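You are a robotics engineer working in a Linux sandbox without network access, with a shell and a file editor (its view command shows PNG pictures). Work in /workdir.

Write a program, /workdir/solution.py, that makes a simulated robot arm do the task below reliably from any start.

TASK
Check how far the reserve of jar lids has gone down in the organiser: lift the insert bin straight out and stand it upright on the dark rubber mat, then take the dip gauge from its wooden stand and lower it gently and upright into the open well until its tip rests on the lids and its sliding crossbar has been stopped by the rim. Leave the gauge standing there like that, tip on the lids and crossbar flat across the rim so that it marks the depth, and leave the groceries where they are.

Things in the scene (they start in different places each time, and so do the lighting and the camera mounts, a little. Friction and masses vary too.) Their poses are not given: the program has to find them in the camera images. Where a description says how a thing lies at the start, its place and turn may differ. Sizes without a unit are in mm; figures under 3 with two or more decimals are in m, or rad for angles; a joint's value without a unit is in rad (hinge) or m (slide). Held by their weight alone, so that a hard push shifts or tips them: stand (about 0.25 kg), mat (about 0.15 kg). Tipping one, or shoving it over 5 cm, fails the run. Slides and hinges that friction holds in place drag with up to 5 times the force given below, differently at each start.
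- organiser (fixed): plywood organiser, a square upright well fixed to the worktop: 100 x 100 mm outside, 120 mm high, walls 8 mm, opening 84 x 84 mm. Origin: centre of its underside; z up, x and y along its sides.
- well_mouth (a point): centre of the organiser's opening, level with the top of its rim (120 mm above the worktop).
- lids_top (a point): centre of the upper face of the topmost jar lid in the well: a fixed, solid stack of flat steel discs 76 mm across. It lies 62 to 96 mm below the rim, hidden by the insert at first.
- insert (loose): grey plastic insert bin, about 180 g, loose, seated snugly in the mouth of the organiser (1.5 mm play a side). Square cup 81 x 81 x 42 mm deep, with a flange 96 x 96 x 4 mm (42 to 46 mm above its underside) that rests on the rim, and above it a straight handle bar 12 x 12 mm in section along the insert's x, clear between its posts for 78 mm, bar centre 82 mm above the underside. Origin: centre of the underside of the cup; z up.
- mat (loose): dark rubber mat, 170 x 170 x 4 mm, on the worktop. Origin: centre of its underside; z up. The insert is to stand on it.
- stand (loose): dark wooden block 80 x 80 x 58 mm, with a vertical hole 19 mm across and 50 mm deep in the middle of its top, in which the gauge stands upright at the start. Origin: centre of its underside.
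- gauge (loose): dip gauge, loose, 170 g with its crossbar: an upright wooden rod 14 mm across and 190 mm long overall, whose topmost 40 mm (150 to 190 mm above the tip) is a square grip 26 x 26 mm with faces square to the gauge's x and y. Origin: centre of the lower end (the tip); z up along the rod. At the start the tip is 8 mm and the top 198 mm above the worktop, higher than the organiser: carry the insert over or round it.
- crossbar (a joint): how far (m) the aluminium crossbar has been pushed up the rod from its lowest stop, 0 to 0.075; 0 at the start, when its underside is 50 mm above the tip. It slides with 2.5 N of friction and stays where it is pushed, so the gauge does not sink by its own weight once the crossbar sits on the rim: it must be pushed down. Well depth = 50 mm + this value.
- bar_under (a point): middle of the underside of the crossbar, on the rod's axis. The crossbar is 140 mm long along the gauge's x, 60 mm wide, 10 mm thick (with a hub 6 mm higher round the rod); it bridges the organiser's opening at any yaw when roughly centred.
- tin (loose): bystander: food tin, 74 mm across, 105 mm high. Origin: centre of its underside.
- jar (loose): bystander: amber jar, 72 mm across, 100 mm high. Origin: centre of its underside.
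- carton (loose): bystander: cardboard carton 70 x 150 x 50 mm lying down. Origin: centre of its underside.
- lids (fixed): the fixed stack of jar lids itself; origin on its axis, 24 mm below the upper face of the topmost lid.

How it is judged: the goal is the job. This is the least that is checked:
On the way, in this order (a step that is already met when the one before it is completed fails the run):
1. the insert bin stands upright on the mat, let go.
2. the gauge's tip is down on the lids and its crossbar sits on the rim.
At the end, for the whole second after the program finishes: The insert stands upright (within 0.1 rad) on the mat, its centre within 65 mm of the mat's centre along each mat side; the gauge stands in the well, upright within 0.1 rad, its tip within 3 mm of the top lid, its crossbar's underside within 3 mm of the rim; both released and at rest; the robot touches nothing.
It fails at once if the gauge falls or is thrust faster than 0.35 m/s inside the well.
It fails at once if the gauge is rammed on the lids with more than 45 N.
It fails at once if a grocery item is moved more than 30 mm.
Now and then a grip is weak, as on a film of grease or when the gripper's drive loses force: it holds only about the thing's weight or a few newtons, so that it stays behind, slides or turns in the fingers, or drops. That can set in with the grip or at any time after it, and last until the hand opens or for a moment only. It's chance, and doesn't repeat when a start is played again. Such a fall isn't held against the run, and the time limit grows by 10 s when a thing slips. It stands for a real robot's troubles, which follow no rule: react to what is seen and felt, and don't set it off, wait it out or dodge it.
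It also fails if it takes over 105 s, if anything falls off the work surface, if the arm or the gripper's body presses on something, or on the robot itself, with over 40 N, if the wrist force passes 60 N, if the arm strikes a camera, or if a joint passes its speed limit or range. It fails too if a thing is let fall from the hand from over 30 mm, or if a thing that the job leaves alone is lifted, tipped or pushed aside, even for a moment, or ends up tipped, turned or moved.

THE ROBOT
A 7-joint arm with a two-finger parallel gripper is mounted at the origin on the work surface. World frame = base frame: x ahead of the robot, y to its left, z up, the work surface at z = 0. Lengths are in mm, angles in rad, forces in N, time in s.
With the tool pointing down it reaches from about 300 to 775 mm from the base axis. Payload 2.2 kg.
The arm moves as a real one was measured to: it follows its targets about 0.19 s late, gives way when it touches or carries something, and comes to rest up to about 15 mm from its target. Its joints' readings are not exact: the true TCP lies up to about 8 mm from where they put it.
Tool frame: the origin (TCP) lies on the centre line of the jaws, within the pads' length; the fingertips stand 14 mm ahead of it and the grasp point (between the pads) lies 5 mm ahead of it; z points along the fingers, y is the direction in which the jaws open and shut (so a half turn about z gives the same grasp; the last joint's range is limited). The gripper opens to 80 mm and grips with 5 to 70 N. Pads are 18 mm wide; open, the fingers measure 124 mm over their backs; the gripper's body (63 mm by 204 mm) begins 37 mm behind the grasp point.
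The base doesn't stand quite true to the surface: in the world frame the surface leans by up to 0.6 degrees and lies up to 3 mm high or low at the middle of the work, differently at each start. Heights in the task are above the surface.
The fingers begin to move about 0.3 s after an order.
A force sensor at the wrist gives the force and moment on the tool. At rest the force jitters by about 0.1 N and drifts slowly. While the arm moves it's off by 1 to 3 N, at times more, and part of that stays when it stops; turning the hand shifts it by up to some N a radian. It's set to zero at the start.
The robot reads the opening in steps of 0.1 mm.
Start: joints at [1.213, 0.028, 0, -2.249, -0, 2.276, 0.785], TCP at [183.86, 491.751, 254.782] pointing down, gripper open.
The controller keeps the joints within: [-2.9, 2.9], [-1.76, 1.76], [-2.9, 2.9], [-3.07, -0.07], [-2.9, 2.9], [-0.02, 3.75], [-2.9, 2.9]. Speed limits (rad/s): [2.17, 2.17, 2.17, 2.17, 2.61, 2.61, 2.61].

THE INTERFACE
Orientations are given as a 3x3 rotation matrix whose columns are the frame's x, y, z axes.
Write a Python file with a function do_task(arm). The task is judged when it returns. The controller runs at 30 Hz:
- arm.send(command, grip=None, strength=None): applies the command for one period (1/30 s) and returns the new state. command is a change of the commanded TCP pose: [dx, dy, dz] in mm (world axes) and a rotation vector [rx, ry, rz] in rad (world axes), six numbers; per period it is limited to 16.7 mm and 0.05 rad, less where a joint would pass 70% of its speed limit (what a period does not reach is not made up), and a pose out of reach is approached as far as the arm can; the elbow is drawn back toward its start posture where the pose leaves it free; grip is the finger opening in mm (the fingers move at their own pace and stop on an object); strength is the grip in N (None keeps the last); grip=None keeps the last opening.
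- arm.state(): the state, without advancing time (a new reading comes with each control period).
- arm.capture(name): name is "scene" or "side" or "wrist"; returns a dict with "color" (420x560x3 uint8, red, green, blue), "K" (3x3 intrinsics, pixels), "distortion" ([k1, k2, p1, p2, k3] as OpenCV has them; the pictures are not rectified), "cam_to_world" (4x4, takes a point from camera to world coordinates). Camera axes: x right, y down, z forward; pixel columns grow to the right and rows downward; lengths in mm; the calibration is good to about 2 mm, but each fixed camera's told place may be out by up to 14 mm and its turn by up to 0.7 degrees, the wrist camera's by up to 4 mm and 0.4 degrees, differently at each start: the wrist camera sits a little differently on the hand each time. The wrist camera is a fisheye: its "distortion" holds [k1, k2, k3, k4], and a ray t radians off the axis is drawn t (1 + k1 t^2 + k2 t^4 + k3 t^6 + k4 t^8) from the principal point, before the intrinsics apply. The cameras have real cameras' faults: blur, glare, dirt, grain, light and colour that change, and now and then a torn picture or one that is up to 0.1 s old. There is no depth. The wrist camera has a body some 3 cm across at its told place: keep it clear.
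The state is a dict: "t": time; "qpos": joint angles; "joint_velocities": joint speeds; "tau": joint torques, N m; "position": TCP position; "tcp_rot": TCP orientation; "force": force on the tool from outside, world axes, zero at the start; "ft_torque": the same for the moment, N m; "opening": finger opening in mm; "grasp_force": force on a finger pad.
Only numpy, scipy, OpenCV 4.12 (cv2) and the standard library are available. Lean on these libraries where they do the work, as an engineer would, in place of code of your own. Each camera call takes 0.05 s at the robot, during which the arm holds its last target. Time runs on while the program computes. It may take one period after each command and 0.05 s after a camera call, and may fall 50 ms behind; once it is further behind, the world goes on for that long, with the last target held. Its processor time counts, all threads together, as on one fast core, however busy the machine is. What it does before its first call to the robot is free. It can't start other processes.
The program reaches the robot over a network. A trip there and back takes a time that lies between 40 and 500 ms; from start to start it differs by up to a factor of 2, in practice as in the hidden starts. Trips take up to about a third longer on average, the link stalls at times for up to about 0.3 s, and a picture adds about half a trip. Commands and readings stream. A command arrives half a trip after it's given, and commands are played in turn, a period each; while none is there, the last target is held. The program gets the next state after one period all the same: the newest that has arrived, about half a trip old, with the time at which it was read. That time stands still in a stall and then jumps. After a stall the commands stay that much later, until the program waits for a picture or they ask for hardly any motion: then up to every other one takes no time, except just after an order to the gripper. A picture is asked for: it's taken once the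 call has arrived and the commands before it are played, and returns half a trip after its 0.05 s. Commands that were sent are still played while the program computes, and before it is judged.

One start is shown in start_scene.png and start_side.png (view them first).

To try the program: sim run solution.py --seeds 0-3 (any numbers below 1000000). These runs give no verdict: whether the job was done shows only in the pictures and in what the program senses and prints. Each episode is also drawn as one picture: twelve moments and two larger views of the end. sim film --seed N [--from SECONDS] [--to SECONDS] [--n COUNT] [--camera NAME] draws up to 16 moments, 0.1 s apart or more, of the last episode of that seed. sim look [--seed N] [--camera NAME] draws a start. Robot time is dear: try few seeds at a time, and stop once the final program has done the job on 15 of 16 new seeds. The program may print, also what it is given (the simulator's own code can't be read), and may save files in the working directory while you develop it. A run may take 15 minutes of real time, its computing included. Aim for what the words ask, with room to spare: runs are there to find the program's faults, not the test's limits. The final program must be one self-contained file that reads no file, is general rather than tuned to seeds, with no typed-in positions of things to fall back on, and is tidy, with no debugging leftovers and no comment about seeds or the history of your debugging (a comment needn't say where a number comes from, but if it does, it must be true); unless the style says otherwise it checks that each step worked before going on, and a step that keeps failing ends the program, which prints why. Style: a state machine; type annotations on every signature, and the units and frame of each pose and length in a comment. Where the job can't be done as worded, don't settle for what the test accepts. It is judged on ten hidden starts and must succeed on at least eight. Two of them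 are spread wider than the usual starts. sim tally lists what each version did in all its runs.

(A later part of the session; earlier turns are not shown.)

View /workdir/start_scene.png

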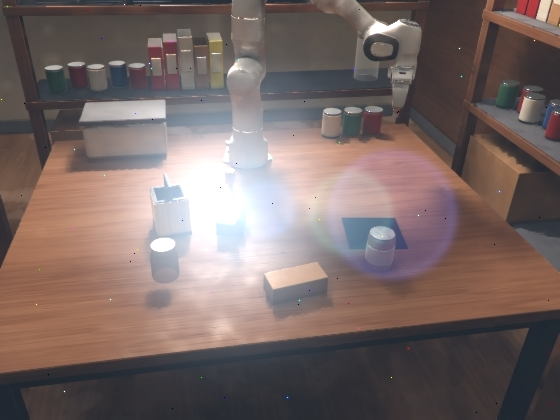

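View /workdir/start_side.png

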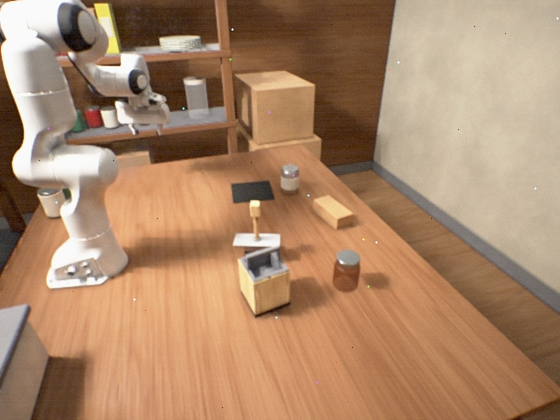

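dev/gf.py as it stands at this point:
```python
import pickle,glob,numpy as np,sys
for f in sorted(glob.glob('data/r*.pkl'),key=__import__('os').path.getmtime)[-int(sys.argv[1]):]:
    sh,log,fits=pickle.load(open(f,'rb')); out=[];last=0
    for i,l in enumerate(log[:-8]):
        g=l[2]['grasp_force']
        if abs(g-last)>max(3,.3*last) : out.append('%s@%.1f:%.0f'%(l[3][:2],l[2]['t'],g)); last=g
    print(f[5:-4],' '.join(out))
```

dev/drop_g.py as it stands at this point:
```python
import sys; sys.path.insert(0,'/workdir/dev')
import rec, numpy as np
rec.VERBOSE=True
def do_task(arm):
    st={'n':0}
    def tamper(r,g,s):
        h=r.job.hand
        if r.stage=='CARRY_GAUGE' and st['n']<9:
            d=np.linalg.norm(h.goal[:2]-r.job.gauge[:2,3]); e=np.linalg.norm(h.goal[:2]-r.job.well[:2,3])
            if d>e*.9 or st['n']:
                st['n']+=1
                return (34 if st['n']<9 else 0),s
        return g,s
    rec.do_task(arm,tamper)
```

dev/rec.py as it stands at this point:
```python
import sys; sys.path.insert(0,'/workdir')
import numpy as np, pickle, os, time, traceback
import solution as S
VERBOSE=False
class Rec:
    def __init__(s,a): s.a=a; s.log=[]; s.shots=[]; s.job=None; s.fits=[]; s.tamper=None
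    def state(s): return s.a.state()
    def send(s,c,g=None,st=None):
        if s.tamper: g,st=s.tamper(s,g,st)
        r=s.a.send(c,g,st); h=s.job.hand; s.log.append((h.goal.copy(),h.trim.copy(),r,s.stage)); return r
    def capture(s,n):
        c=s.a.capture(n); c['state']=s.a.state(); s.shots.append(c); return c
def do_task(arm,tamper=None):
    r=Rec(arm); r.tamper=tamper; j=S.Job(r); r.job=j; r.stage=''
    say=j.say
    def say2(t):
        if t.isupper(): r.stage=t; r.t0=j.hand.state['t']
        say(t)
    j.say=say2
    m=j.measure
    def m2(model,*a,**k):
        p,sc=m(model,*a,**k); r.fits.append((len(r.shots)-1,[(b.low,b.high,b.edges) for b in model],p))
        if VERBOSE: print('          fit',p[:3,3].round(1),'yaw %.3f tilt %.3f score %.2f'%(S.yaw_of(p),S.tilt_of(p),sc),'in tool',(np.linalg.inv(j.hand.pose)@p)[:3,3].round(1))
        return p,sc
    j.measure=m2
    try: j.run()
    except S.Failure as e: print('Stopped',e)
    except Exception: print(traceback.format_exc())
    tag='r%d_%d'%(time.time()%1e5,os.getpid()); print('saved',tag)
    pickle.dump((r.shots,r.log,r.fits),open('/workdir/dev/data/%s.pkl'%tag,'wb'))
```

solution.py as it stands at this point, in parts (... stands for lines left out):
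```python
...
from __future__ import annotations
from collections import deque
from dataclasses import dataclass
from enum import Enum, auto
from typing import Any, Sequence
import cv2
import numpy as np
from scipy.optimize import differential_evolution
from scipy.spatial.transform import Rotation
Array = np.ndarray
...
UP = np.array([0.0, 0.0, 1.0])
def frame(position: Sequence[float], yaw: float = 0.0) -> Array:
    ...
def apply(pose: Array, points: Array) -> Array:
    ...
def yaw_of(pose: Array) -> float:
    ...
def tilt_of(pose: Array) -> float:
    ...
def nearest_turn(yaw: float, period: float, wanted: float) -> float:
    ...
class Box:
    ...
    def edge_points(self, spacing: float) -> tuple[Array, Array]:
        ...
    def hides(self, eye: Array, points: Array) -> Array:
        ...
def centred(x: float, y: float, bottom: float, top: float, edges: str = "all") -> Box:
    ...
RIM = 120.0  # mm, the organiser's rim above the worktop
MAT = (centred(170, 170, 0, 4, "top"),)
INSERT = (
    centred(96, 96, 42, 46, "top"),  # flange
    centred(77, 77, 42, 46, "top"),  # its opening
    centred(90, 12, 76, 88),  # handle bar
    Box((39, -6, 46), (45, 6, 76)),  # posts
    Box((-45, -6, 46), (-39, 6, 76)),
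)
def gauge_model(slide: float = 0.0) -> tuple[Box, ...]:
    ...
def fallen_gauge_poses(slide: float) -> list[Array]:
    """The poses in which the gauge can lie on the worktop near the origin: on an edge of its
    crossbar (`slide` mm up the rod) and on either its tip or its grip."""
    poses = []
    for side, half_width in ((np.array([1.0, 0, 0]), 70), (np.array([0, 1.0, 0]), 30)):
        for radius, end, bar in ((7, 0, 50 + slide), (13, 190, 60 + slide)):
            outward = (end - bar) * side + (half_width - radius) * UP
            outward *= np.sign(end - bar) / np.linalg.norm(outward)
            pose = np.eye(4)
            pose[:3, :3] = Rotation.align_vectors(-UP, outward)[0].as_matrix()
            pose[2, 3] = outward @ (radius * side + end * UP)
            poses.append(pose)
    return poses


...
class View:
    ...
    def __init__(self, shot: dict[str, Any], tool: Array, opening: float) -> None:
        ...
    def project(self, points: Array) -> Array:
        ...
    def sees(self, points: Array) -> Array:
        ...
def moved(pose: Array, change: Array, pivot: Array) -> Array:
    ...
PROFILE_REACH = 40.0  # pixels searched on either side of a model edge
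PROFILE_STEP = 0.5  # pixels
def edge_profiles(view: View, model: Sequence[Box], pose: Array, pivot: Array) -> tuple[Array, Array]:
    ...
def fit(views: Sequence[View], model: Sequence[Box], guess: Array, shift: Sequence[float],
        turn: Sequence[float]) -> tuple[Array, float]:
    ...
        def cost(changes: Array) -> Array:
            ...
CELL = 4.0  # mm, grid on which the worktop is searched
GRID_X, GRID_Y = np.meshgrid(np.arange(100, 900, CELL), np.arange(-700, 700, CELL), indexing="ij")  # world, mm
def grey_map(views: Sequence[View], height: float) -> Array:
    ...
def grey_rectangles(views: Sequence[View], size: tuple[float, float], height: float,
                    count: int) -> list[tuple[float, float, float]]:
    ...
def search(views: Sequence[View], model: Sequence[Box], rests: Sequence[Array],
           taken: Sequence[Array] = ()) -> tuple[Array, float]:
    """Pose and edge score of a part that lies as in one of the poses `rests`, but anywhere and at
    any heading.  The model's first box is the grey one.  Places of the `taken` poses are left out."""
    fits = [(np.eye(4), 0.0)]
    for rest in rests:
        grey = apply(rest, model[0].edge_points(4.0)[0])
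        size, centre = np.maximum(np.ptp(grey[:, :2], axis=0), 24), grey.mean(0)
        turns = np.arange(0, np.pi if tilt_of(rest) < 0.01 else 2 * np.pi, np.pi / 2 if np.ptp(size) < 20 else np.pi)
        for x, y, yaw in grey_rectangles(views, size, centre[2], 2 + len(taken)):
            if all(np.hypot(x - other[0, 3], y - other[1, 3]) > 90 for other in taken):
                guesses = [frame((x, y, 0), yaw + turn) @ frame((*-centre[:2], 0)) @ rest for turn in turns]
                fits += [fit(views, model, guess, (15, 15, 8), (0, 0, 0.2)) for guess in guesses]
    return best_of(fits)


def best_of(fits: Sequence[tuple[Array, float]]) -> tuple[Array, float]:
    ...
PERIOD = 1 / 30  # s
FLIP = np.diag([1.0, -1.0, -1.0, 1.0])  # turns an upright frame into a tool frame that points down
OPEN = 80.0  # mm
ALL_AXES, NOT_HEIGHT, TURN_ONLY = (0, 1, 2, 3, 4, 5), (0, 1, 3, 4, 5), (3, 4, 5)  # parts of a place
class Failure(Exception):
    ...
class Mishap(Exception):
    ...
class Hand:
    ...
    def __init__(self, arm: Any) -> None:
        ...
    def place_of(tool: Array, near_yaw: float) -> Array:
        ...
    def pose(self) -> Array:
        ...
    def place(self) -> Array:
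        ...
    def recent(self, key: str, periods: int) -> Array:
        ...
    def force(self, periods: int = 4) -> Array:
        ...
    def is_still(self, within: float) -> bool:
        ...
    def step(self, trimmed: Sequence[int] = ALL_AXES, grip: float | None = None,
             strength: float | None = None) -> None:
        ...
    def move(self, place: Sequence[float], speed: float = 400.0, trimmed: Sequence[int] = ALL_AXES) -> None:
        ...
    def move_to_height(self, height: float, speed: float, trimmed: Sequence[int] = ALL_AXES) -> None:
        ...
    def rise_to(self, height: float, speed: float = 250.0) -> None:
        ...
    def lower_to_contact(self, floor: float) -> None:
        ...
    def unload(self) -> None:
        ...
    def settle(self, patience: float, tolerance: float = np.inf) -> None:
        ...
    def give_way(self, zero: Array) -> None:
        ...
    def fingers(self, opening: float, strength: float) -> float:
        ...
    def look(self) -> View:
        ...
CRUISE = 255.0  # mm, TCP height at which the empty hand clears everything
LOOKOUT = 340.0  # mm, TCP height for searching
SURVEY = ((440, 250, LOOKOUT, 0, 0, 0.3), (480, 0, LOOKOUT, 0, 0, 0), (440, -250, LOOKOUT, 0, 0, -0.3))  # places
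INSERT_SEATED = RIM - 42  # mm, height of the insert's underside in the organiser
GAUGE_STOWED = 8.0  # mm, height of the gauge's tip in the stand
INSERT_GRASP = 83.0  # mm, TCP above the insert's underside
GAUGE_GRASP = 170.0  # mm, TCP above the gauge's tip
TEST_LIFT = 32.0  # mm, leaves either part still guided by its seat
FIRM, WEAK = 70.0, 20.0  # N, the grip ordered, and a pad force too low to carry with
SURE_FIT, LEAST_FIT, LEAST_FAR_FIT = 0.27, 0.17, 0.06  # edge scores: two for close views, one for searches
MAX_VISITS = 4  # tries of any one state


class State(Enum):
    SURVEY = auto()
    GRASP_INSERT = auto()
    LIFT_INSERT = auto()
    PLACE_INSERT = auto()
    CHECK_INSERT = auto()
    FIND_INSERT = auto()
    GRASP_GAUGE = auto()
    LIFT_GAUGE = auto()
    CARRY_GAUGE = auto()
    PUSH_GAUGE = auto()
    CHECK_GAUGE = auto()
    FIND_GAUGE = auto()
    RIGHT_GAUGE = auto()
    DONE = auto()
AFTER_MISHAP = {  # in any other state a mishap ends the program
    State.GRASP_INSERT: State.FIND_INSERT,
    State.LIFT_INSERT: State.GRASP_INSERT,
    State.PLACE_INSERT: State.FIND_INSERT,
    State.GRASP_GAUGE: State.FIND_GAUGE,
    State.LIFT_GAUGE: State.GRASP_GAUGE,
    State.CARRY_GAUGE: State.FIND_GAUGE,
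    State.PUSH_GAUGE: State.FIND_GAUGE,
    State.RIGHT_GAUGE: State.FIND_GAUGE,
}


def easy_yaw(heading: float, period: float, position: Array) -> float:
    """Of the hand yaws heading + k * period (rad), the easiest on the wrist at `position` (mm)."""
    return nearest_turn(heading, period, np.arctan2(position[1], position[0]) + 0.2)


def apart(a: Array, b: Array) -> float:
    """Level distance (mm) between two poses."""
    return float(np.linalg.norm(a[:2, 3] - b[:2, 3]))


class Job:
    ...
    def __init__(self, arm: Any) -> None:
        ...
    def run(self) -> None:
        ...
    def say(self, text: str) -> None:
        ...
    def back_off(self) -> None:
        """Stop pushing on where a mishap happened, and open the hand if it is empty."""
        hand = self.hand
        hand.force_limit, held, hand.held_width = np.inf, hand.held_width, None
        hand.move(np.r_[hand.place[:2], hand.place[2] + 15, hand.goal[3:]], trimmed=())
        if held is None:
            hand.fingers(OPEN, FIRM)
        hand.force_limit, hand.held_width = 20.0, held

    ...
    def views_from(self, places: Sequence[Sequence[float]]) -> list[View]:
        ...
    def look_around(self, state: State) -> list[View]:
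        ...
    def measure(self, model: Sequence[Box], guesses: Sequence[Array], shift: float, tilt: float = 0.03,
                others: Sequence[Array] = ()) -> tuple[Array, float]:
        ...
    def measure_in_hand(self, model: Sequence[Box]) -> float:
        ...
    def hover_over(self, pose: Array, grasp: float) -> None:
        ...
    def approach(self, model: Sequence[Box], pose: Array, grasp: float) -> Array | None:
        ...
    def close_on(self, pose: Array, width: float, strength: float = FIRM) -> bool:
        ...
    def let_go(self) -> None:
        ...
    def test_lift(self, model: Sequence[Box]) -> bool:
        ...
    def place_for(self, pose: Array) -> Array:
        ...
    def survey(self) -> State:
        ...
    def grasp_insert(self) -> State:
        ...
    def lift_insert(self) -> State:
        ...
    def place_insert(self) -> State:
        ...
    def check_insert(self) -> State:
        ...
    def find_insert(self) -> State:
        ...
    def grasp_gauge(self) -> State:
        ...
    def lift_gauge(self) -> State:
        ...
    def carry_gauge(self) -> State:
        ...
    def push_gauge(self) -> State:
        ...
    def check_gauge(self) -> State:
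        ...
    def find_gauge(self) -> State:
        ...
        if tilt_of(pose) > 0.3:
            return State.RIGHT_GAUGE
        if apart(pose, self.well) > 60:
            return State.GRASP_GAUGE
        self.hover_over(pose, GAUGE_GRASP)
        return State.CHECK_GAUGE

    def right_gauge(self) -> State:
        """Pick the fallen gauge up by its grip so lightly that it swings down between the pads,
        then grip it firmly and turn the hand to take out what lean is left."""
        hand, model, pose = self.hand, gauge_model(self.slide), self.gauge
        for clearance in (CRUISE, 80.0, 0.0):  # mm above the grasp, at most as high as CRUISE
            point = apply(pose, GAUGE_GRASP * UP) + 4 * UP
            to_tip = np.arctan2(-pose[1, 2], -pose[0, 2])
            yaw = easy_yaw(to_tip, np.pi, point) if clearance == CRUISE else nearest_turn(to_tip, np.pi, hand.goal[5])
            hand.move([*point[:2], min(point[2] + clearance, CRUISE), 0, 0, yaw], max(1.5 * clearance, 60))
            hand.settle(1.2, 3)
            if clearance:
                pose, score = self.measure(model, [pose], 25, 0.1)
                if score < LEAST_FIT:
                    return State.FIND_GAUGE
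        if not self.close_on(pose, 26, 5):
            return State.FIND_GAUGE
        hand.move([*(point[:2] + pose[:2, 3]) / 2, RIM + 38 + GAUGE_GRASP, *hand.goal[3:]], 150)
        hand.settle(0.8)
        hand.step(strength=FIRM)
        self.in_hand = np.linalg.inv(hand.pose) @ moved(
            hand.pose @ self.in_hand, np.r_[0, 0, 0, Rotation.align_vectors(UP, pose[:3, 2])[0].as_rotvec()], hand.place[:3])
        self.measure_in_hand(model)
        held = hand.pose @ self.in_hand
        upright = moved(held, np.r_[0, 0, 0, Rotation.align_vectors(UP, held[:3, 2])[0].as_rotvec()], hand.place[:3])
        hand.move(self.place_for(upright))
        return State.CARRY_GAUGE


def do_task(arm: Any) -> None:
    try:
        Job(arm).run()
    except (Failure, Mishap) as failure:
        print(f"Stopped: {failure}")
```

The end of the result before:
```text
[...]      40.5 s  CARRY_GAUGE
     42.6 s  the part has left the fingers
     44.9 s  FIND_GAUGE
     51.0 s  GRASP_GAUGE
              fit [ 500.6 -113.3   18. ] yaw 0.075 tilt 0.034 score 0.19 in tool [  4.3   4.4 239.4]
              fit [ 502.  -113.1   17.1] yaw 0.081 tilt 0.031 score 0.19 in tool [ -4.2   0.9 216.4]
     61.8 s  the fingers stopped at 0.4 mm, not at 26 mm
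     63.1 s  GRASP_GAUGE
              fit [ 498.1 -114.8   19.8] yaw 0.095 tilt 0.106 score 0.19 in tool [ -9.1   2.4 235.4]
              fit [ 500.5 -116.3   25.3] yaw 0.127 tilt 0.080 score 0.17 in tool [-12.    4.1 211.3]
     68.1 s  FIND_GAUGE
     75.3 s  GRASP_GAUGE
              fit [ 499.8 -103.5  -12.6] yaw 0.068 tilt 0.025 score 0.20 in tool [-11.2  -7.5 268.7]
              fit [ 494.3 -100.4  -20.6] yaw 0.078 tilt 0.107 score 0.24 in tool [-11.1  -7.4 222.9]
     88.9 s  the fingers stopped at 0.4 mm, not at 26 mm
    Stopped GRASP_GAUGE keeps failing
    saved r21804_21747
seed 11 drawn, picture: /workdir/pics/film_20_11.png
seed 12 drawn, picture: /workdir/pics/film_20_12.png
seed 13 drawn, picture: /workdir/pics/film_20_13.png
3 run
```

```bash
cd /workdir; sim film --seed 11 --from 44 --to 64 --n 12 --camera side; sim film --seed 12 --from 72 --to 104 --n 16 --camera side; cd dev; python3 - <<'EOF'
import pickle,cv2,numpy as np
sh,log,fits=pickle.load(open('data/r21804_21747.pkl','rb'))
print([round(s['state']['t'],1) for s in sh])
v=[s['color'] for s in sh if s['state']['t']>43][:6]
cv2.imwrite('a.png',np.vstack([np.hstack(v[:3]),np.hstack(v[3:])])[...,::-1])
EOF
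```

View /workdir/dev/a.png

```text
picture: /workdir/pics/part_0_11.png
picture: /workdir/pics/part_1_12.png
[2.6, 4.7, 7.0, 10.5, 12.2, 16.9, 29.3, 29.7, 31.9, 33.6, 38.9, 47.0, 49.0, 51.0, 56.3, 56.8, 58.5, 58.8, 65.7, 66.2, 67.8, 68.1, 71.0, 73.1, 75.3, 81.6, 82.1, 83.8, 84.2]
```

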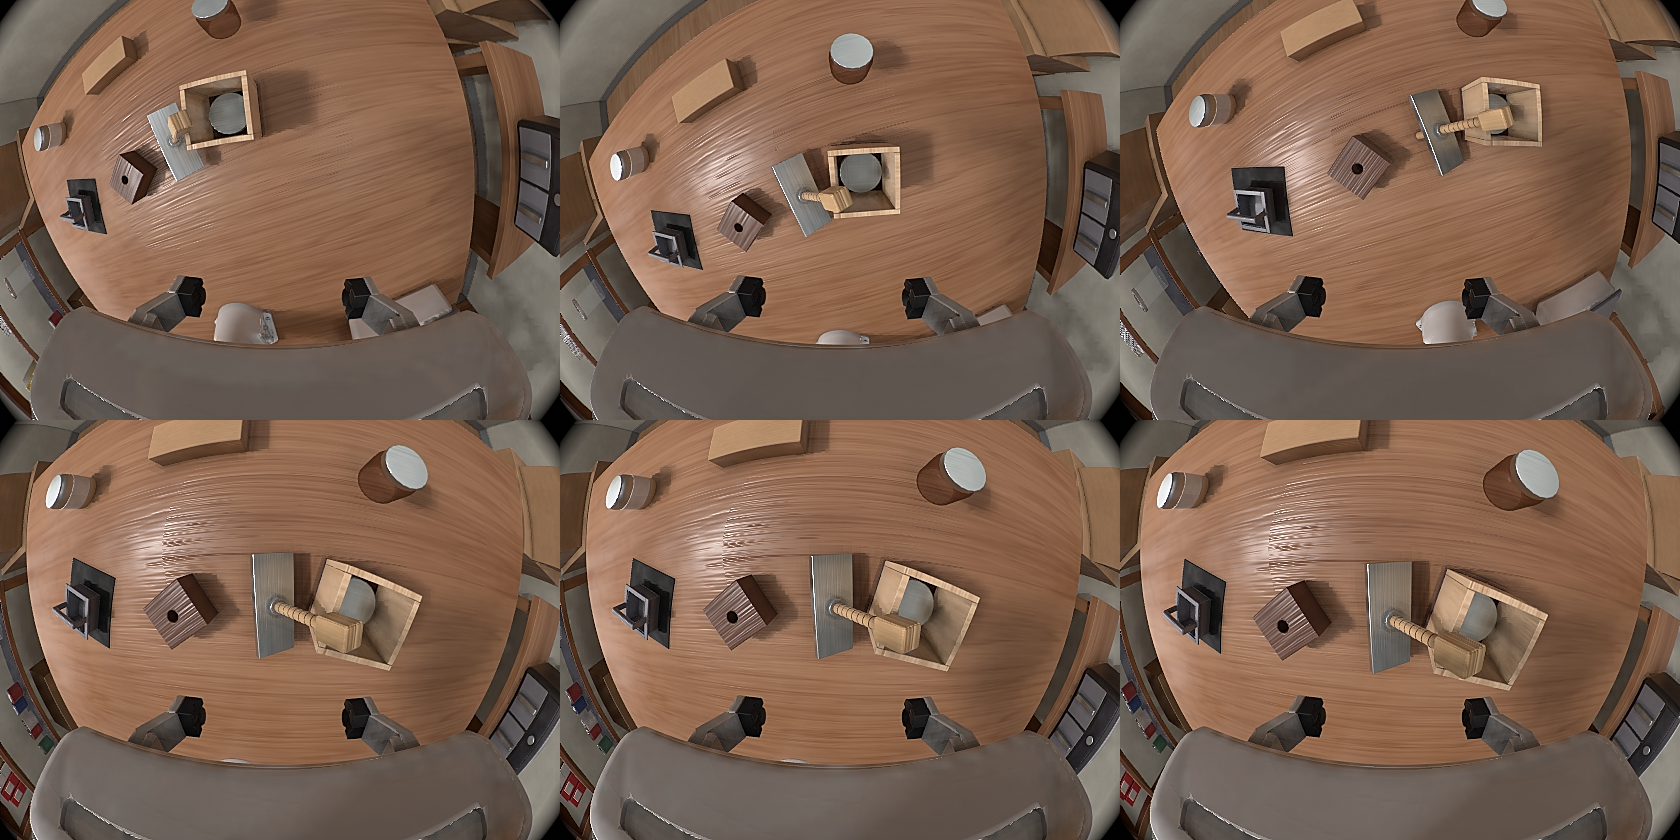

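View /workdir/pics/part_0_11.png

View /workdir/pics/film_20_12.png

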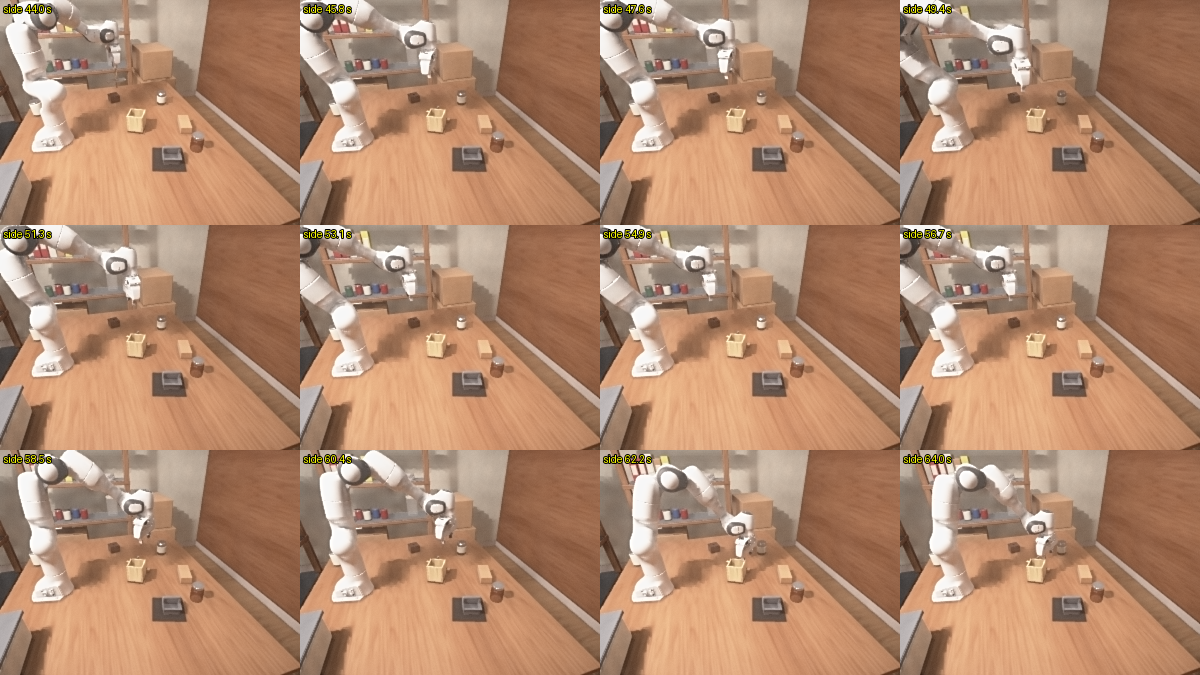

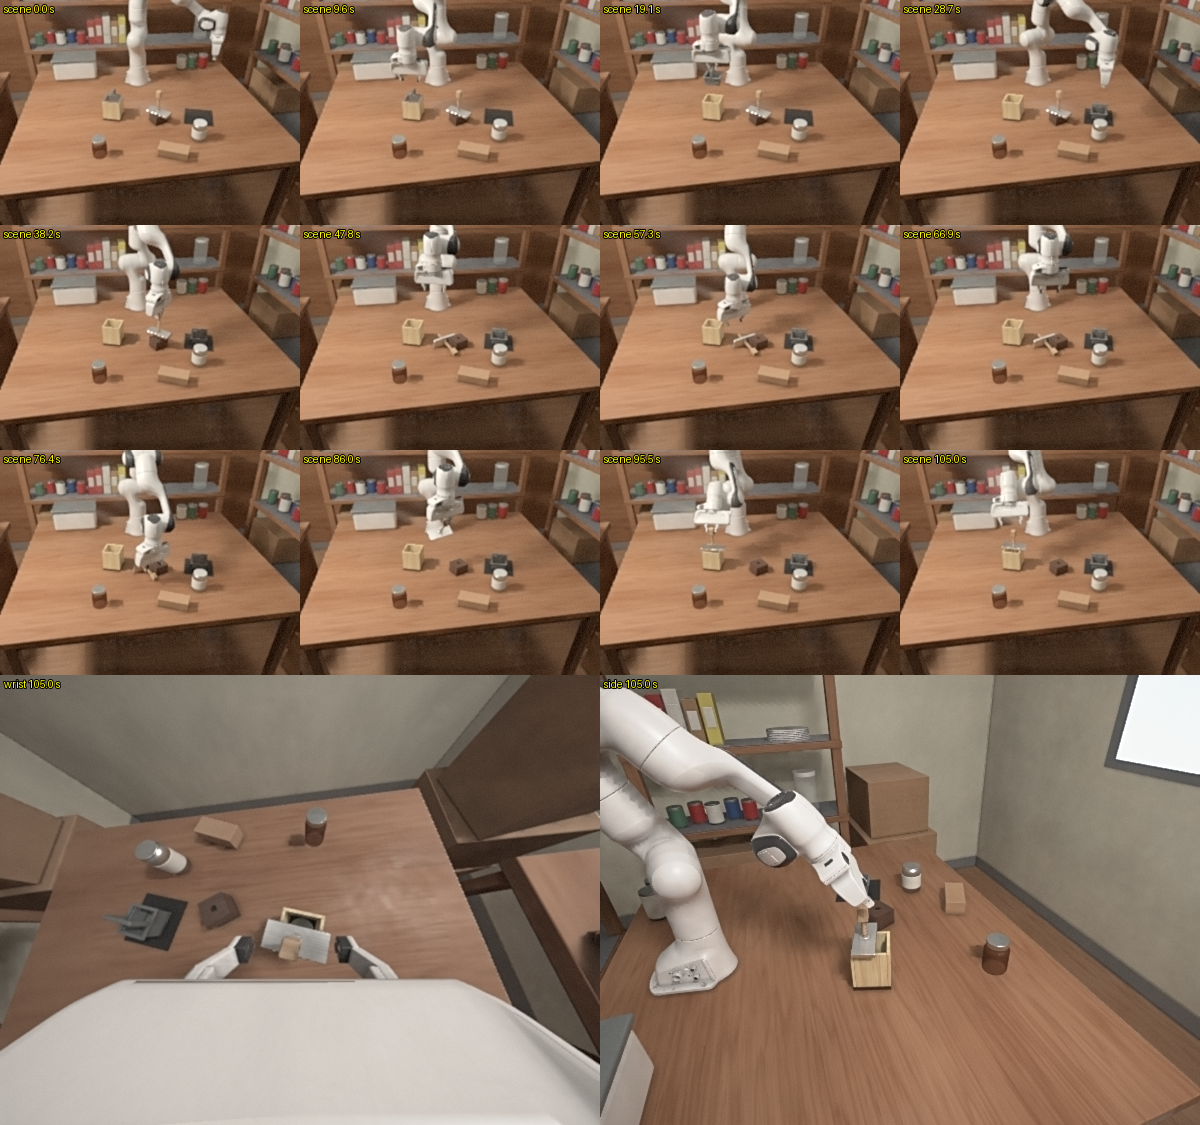

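```bash
cd /workdir; python3 - <<'EOF'
s=open('dev/rec.py').read()
s=s.replace("        r=s.a.send(","        if s.a.state()['t']>102: raise S.Failure('harness: time')\n        r=s.a.send(")
s=s.replace("except S.Failure as e","except (S.Failure,S.Mishap) as e")
open('dev/rec.py','w').write(s)
EOF
sim run dev/rec.py --seeds 14-21 | grep -v drawn | grep -v "printed:"; cd dev; python3 gf.py 8
```

```text
seed 14: ran (56.0 s, 2.92 s of it while the program computed)
  peaks (forces smoothed over 0.04 s; joint_speed as a share of its limit): {'wrist_N': 21.78, 'joint_speed': 0.34}
      0.0 s  SURVEY
      7.2 s  GRASP_INSERT
     16.7 s  LIFT_INSERT
     20.1 s  PLACE_INSERT
     27.9 s  CHECK_INSERT
     30.4 s  the insert stands -3, -14 mm from the middle of the mat
     30.4 s  GRASP_GAUGE
     37.7 s  LIFT_GAUGE
     41.3 s  CARRY_GAUGE
     45.6 s  PUSH_GAUGE
     52.6 s  CHECK_GAUGE
     53.5 s  the gauge reads 92 mm, 5 mm off centre, tilt 0.03 rad, crossbar -0 mm above the rim
    saved r21986_29246
seed 15: ran (54.68 s, 3.89 s of it while the program computed)
  peaks (forces smoothed over 0.04 s; joint_speed as a share of its limit): {'wrist_N': 19.65, 'joint_speed': 0.49}
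      0.0 s  SURVEY
      6.8 s  GRASP_INSERT
     16.5 s  LIFT_INSERT
     19.8 s  PLACE_INSERT
     26.4 s  CHECK_INSERT
     28.8 s  the insert stands -9, 1 mm from the middle of the mat
     28.8 s  GRASP_GAUGE
     37.4 s  LIFT_GAUGE
     41.1 s  CARRY_GAUGE
     45.2 s  PUSH_GAUGE
     51.4 s  CHECK_GAUGE
     52.1 s  the gauge reads 68 mm, 5 mm off centre, tilt 0.02 rad, crossbar -3 mm above the rim
    saved r21979_29247
seed 16: ran (66.43 s, 3.45 s of it while the program computed)
  peaks (forces smoothed over 0.04 s; joint_speed as a share of its limit): {'wrist_N': 19.98, 'joint_speed': 0.33}
      0.0 s  SURVEY
      7.2 s  GRASP_INSERT
     16.4 s  LIFT_INSERT
     16.7 s  the grip is weak
     18.6 s  GRASP_INSERT
     25.9 s  LIFT_INSERT
     29.9 s  PLACE_INSERT
     38.6 s  CHECK_INSERT
     41.3 s  the insert stands -3, 7 mm from the middle of the mat
     41.3 s  GRASP_GAUGE
     48.5 s  LIFT_GAUGE
     52.4 s  CARRY_GAUGE
     56.6 s  PUSH_GAUGE
     63.1 s  CHECK_GAUGE
     64.0 s  the gauge reads 62 mm, 4 mm off centre, tilt 0.03 rad, crossbar -3 mm above the rim
    saved r22007_29250
seed 17: ran (53.88 s, 3.82 s of it while the program computed)
  peaks (forces smoothed over 0.04 s; joint_speed as a share of its limit): {'wrist_N': 20.83, 'joint_speed': 0.33}
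      0.0 s  SURVEY
      7.0 s  GRASP_INSERT
     15.2 s  LIFT_INSERT
     18.3 s  PLACE_INSERT
     24.6 s  CHECK_INSERT
     26.9 s  the insert stands -5, -9 mm from the middle of the mat
     26.9 s  GRASP_GAUGE
     34.7 s  LIFT_GAUGE
     38.4 s  CARRY_GAUGE
     43.0 s  PUSH_GAUGE
     50.4 s  CHECK_GAUGE
     51.1 s  the gauge reads 98 mm, 5 mm off centre, tilt 0.03 rad, crossbar -2 mm above the rim
    saved r21981_29251
seed 18: ran (57.22 s, 3.44 s of it while the program computed)
  peaks (forces smoothed over 0.04 s; joint_speed as a share of its limit): {'wrist_N': 21.32, 'joint_speed': 0.37}
      0.0 s  SURVEY
      7.4 s  GRASP_INSERT
     16.5 s  LIFT_INSERT
     19.9 s  PLACE_INSERT
     27.5 s  CHECK_INSERT
     29.9 s  the insert stands -6, -4 mm from the middle of the mat
     29.9 s  GRASP_GAUGE
     38.2 s  LIFT_GAUGE
     42.2 s  CARRY_GAUGE
     46.0 s  PUSH_GAUGE
     53.6 s  CHECK_GAUGE
     54.5 s  the gauge reads 98 mm, 1 mm off centre, tilt 0.01 rad, crossbar -0 mm above the rim
    saved r22068_31994
seed 19: ran (61.13 s, 3.05 s of it while the program computed)
  peaks (forces smoothed over 0.04 s; joint_speed as a share of its limit): {'wrist_N': 21.33, 'joint_speed': 0.42}
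      0.0 s  SURVEY
      7.2 s  GRASP_INSERT
     17.4 s  LIFT_INSERT
     21.5 s  PLACE_INSERT
     30.7 s  CHECK_INSERT
     33.3 s  the insert stands 6, -5 mm from the middle of the mat
     33.3 s  GRASP_GAUGE
     41.0 s  LIFT_GAUGE
     45.1 s  CARRY_GAUGE
     50.5 s  PUSH_GAUGE
     57.5 s  CHECK_GAUGE
     58.5 s  the gauge reads 86 mm, 4 mm off centre, tilt 0.05 rad, crossbar -0 mm above the rim
    saved r22070_31997
seed 20: ran (52.4 s, 3.41 s of it while the program computed)
  peaks (forces smoothed over 0.04 s; joint_speed as a share of its limit): {'wrist_N': 21.76, 'joint_speed': 0.4}
      0.0 s  SURVEY
      6.7 s  GRASP_INSERT
     14.8 s  LIFT_INSERT
     17.9 s  PLACE_INSERT
     24.5 s  CHECK_INSERT
     26.6 s  the insert stands 9, -4 mm from the middle of the mat
     26.6 s  GRASP_GAUGE
     34.7 s  LIFT_GAUGE
     38.3 s  CARRY_GAUGE
     42.6 s  PUSH_GAUGE
     49.0 s  CHECK_GAUGE
     49.8 s  the gauge reads 71 mm, 5 mm off centre, tilt 0.03 rad, crossbar -1 mm above the rim
    saved r22067_32053
seed 21: ran (54.93 s, 3.98 s of it while the program computed)
  peaks (forces smoothed over 0.04 s; joint_speed as a share of its limit): {'wrist_N': 19.49, 'joint_speed': 0.38}
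      0.0 s  SURVEY
      6.9 s  GRASP_INSERT
     16.3 s  LIFT_INSERT
     19.5 s  PLACE_INSERT
     26.1 s  CHECK_INSERT
     28.4 s  the insert stands 3, 3 mm from the middle of the mat
     28.4 s  GRASP_GAUGE
     35.3 s  LIFT_GAUGE
     38.6 s  CARRY_GAUGE
     44.4 s  PUSH_GAUGE
     51.2 s  CHECK_GAUGE
     52.0 s  the gauge reads 71 mm, 2 mm off centre, tilt 0.03 rad, crossbar -2 mm above the rim
    saved r22085_454
8 run
r21979_29247 GR@16.4:7 GR@16.4:70 PL@25.9:32 PL@25.9:0 GR@37.2:70 PU@49.9:28 PU@49.9:0
r21981_29251 GR@15.1:70 PL@24.1:0 GR@34.6:70 PU@48.9:1
r21986_29246 GR@16.5:5 GR@16.5:70 PL@27.4:32 PL@27.4:0 GR@37.6:70 PU@51.0:1
r22007_29250 GR@16.3:70 LI@16.6:25 LI@16.7:17 LI@17.2:70 LI@18.0:8 LI@18.0:0 GR@25.7:70 LI@28.9:40 LI@29.0:24 LI@29.0:70 PL@38.0:13 PL@38.0:0 GR@48.4:70 PU@61.5:5 PU@61.6:0
r22067_32053 GR@14.7:70 PL@23.9:0 GR@34.6:70 PU@47.4:0
r22068_31994 GR@16.4:70 PL@26.9:8 PL@27.0:0 GR@38.1:70 PU@52.0:1
r22070_31997 GR@17.2:70 PL@30.2:0 GR@40.9:70 PU@56.1:0
r22085_454 GR@16.1:70 PL@25.6:0 GR@35.2:70 PU@49.7:0
```

```bash
cd /workdir; python3 - <<'EOF'
s=open('solution.py').read()
a=s.index("    def right_gauge("); b=s.index("def do_task(")
s=s[:a]+'''    def right_gauge(self) -> State:
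        """Take the fallen gauge by its grip so lightly that it can turn between the pads, and swing
        it up about its tip.  Then grip firmly, lift, and turn the hand to take out any lean left."""
        hand, model = self.hand, gauge_model(self.slide)
        place = side_grasp(self.gauge)
        hand.move([*apply(self.gauge, 90 * UP)[:2], max(place[2] + 100, 200), 0, 0, place[5]])
        hand.settle(1.0)
        bar = apply(self.gauge, (55 + self.slide) * UP)
        end_for_end = moved(self.gauge, np.r_[0, 0, 0, np.pi * UP], bar)
        pose, score = self.measure(model, [self.gauge, end_for_end], 20, 0.15)
        if score < SURE_FIT:
            return State.FIND_GAUGE
        self.gauge, place = pose, side_grasp(pose, hand.goal[5])
        body = apply(np.linalg.inv(self.well) @ frame(place[:3], place[5]), HAND_UNDERSIDE)  # mm, well frame
        if np.any(np.all(np.abs(body) < (53, 53, RIM), axis=1)):
            raise Failure("the gauge has fallen too close to the organiser for the hand to reach it")
        hand.move(np.r_[place[:2], hand.goal[2], place[3:]])
        hand.step(grip=55)
        hand.move(place, 110)
        hand.settle(1.2, 3)
        if not self.close_on(pose, 26, 5):
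            return State.FIND_GAUGE

        tip = np.r_[pose[:2, 3], self.well[2, 3]]
        radial, level = hand.goal[:3] - tip, hand.goal[3:] * (0, 0, 1)
        swing = Rotation.align_vectors(UP, radial)[0].as_rotvec()
        for share in (1 - np.cos(np.linspace(0, np.pi, 90))) / 2:
            hand.goal[:3] = tip + Rotation.from_rotvec(share * swing).apply(radial) - 3 * share * UP
            hand.goal[3:] = place[3:] + share * (level - place[3:])
            hand.step(TURN_ONLY)
        hand.settle(0.4)
        hand.step(strength=FIRM)
        hand.rise_to(RIM + 38 + GAUGE_GRASP, 200)
        hand.settle(0.5)
        gripped = apply(np.linalg.inv(self.in_hand), 5 * UP)[2]  # mm up the rod
        self.in_hand = FLIP @ frame(-(gripped + 5) * UP, quarter_turns(self.in_hand))
        self.measure_in_hand(model)
        held = hand.pose @ self.in_hand
        lean = Rotation.align_vectors(UP, held[:3, 2])[0].as_rotvec()
        hand.move(self.place_for(moved(held, np.r_[0, 0, 0, lean], hand.place[:3])))
        return State.CARRY_GAUGE


'''+s[b:]
s=s.replace('''        gripped = apply(np.linalg.inv(self.in_hand), 5 * UP)[2]  # mm up the rod
        self.in_hand = FLIP @ frame(-(gripped + 5) * UP, quarter_turns(self.in_hand))
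''','''        unswing = Rotation.align_vectors(-UP, self.in_hand[:3, 2])[0].as_rotvec()  # rad, tool frame
        self.in_hand = moved(self.in_hand, np.r_[0, 0, 0, unswing], 5 * UP)
''')
s=s.replace('''def apart(''','''def side_grasp(gauge: Array, near_yaw: float | None = None) -> Array:
    """The place that holds a fallen gauge's grip by its most upright faces, the hand as nearly
    vertical as those allow and, if given, its yaw close to `near_yaw` (rad)."""
    jaws = min(gauge[:3, 0], gauge[:3, 1], key=lambda axis: abs(axis[2]))
    point, heading = apply(gauge, (GAUGE_GRASP + 2) * UP), np.arctan2(jaws[1], jaws[0]) - np.pi / 2
    yaw = easy_yaw(heading, np.pi, point) if near_yaw is None else nearest_turn(heading, np.pi, near_yaw)
    return np.r_[point + 5 * UP, np.arcsin(jaws[2]) * np.cos(yaw - heading), 0, yaw]


def apart(''')
s=s.replace('''MAX_VISITS = 4''','''HAND_UNDERSIDE = centred(63, 204, 30, 32, "top").edge_points(10.0)[0]  # mm, outline about an upright TCP frame
MAX_VISITS = 4''')
s=s.replace('''    """The poses in which the gauge can lie on the worktop near the origin: on an edge of its
    crossbar (`slide` mm up the rod) and on either its tip or its grip."""
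    poses = []
''','''    """How the gauge can lie on the worktop near the origin: on its tip and leaning on something,
    or on an edge of its crossbar (`slide` mm up the rod) and on either its tip or its grip."""
    poses = [moved(frame(4 * UP), np.array([0, 0, 0, 0.55, 0, 0]), 4 * UP)]
''')
s=s.replace('''                fits += [fit(views, model, guess, (15, 15, 8), (0, 0, 0.2)) for guess in guesses]
''','''                fits += [fit(views, model, guess, (15, 15, 8), (lean, lean, 0.2)) for guess in guesses]
''').replace('''        turns = np.arange(0, np.pi if tilt_of(rest) < 0.01 else 2 * np.pi, np.pi / 2 if np.ptp(size) < 20 else np.pi)
''','''        lean, circle = (0.0, np.pi) if tilt_of(rest) < 0.01 else (0.25, 2 * np.pi)
        turns = np.arange(0, circle, np.pi / 2 if np.ptp(size) < 20 else np.pi)
''')
s=s.replace('''        if held is None:
            hand.fingers(OPEN, FIRM)
''','''        if held is None:
            hand.step((), OPEN, FIRM)
''')
open('solution.py','w').write(s)
EOF
cat > dev/drop_g.py <<'EOF'
import sys; sys.path.insert(0,'/workdir/dev')
import rec, numpy as np
S=rec.S
rec.VERBOSE=True
def do_task(arm):
    st={'n':0}
    def tamper(r,g,s):
        h=r.job.hand
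        if r.stage=='CARRY_GAUGE' and st['n']<9:
            d=np.linalg.norm(h.goal[:2]-r.job.gauge[:2,3]); e=np.linalg.norm(h.goal[:2]-r.job.well[:2,3])
            if d>e*.25 or st['n']:
                st['n']+=1
                return (34 if st['n']<9 else 0),s
        return g,s
    rec.do_task(arm,tamper)
EOF
sed -i 's/d>e\*.25/d>e*.5/' dev/drop_g.py; sim run dev/drop_g.py --seeds 11-14 | grep -v "printed:" | awk '/CARRY_GAUGE|^seed/{p=1} /SURVEY/{p=0} p'
```

```text
seed 11: ran (59.66 s, 5.59 s of it while the program computed)
  peaks (forces smoothed over 0.04 s; joint_speed as a share of its limit): {'wrist_N': 9.05, 'joint_speed': 0.42}
     42.8 s  CARRY_GAUGE
     44.6 s  the part has left the fingers
     45.4 s  FIND_GAUGE
     51.8 s  RIGHT_GAUGE
              fit [425.  188.2  38.1] yaw -2.498 tilt 1.703 score 0.34 in tool [-92.5 -10.  164.4]
    Stopped the gauge has fallen too close to the organiser for the hand to reach it
    saved r22224_7535
seed 12: ran (82.86 s, 10.43 s of it while the program computed)
  peaks (forces smoothed over 0.04 s; joint_speed as a share of its limit): {'wrist_N': 19.41, 'joint_speed': 0.26}
     39.0 s  CARRY_GAUGE
     40.7 s  the part has left the fingers
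     41.3 s  FIND_GAUGE
     47.0 s  RIGHT_GAUGE
              fit [496.5 -85.1   9.7] yaw -0.520 tilt 0.564 score 0.33 in tool [ 52.2  -6.1 244.3]
              fit [535.7 -14.2 171. ] yaw -0.528 tilt 0.532 score 0.37 in tool [8.380e+01 1.000e-01 1.573e+02]
     67.3 s  CARRY_GAUGE
              fit [ 429.2 -210.4  153. ] yaw -1.879 tilt 0.044 score 0.38 in tool [ 86.2   1.1 153.2]
     72.5 s  PUSH_GAUGE
     79.3 s  CHECK_GAUGE
     80.1 s  the gauge reads 83 mm, 2 mm off centre, tilt 0.03 rad, crossbar -2 mm above the rim
    saved r22272_7536
seed 13: stopped at 105.01 s: out of time (105.01 s, 21.72 s of it while the program computed)
  peaks (forces smoothed over 0.04 s; joint_speed as a share of its limit): {'wrist_N': 11.37, 'joint_speed': 0.73}
     40.8 s  CARRY_GAUGE
     42.8 s  the part has left the fingers
     43.5 s  FIND_GAUGE
     49.5 s  RIGHT_GAUGE
              fit [ 762.5 -300.6   91.9] yaw -0.747 tilt 1.956 score 0.12 in tool [ 13.6  12.  107.3]
     57.0 s  FIND_GAUGE
     65.1 s  RIGHT_GAUGE
              fit [ 6.998e+02 -3.366e+02 -5.000e-01] yaw 1.830 tilt 0.640 score 0.08 in tool [  6.3  31.8 258.6]
     75.7 s  FIND_GAUGE
     83.2 s  GRASP_GAUGE
              fit [541.6 519.7  86.5] yaw 1.570 tilt 0.161 score 0.08 in tool [ -9.1  22.  234.3]
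     94.7 s  FIND_GAUGE
    102.2 s  RIGHT_GAUGE
seed 14: ran (103.53 s, 13.05 s of it while the program computed)
  peaks (forces smoothed over 0.04 s; joint_speed as a share of its limit): {'wrist_N': 29.8, 'joint_speed': 0.34}
     41.7 s  CARRY_GAUGE
     43.2 s  the part has left the fingers
     43.7 s  FIND_GAUGE
     49.9 s  RIGHT_GAUGE
              fit [ 488.4 -244.    76.9] yaw -3.001 tilt 2.073 score 0.15 in tool [-63.1  34.7 123.8]
     59.5 s  FIND_GAUGE
     68.6 s  RIGHT_GAUGE
              fit [476.5  92.3  30.1] yaw -1.610 tilt 1.685 score 0.32 in tool [-92.7   6.2 171.9]
     77.4 s  the hand has met an obstacle
     78.1 s  FIND_GAUGE
     86.2 s  RIGHT_GAUGE
              fit [476.7  93.   30.7] yaw -1.609 tilt 1.690 score 0.31 in tool [-88.2 -10.4 171.3]
     94.1 s  the hand has met an obstacle
     94.8 s  FIND_GAUGE
    Stopped harness: time
    saved r22308_7537
seed 11 drawn, picture: /workdir/pics/film_32_11.png
seed 12 drawn, picture: /workdir/pics/film_32_12.png
seed 13 drawn, picture: /workdir/pics/film_32_13.png
seed 14 drawn, picture: /workdir/pics/film_32_14.png
4 run
```

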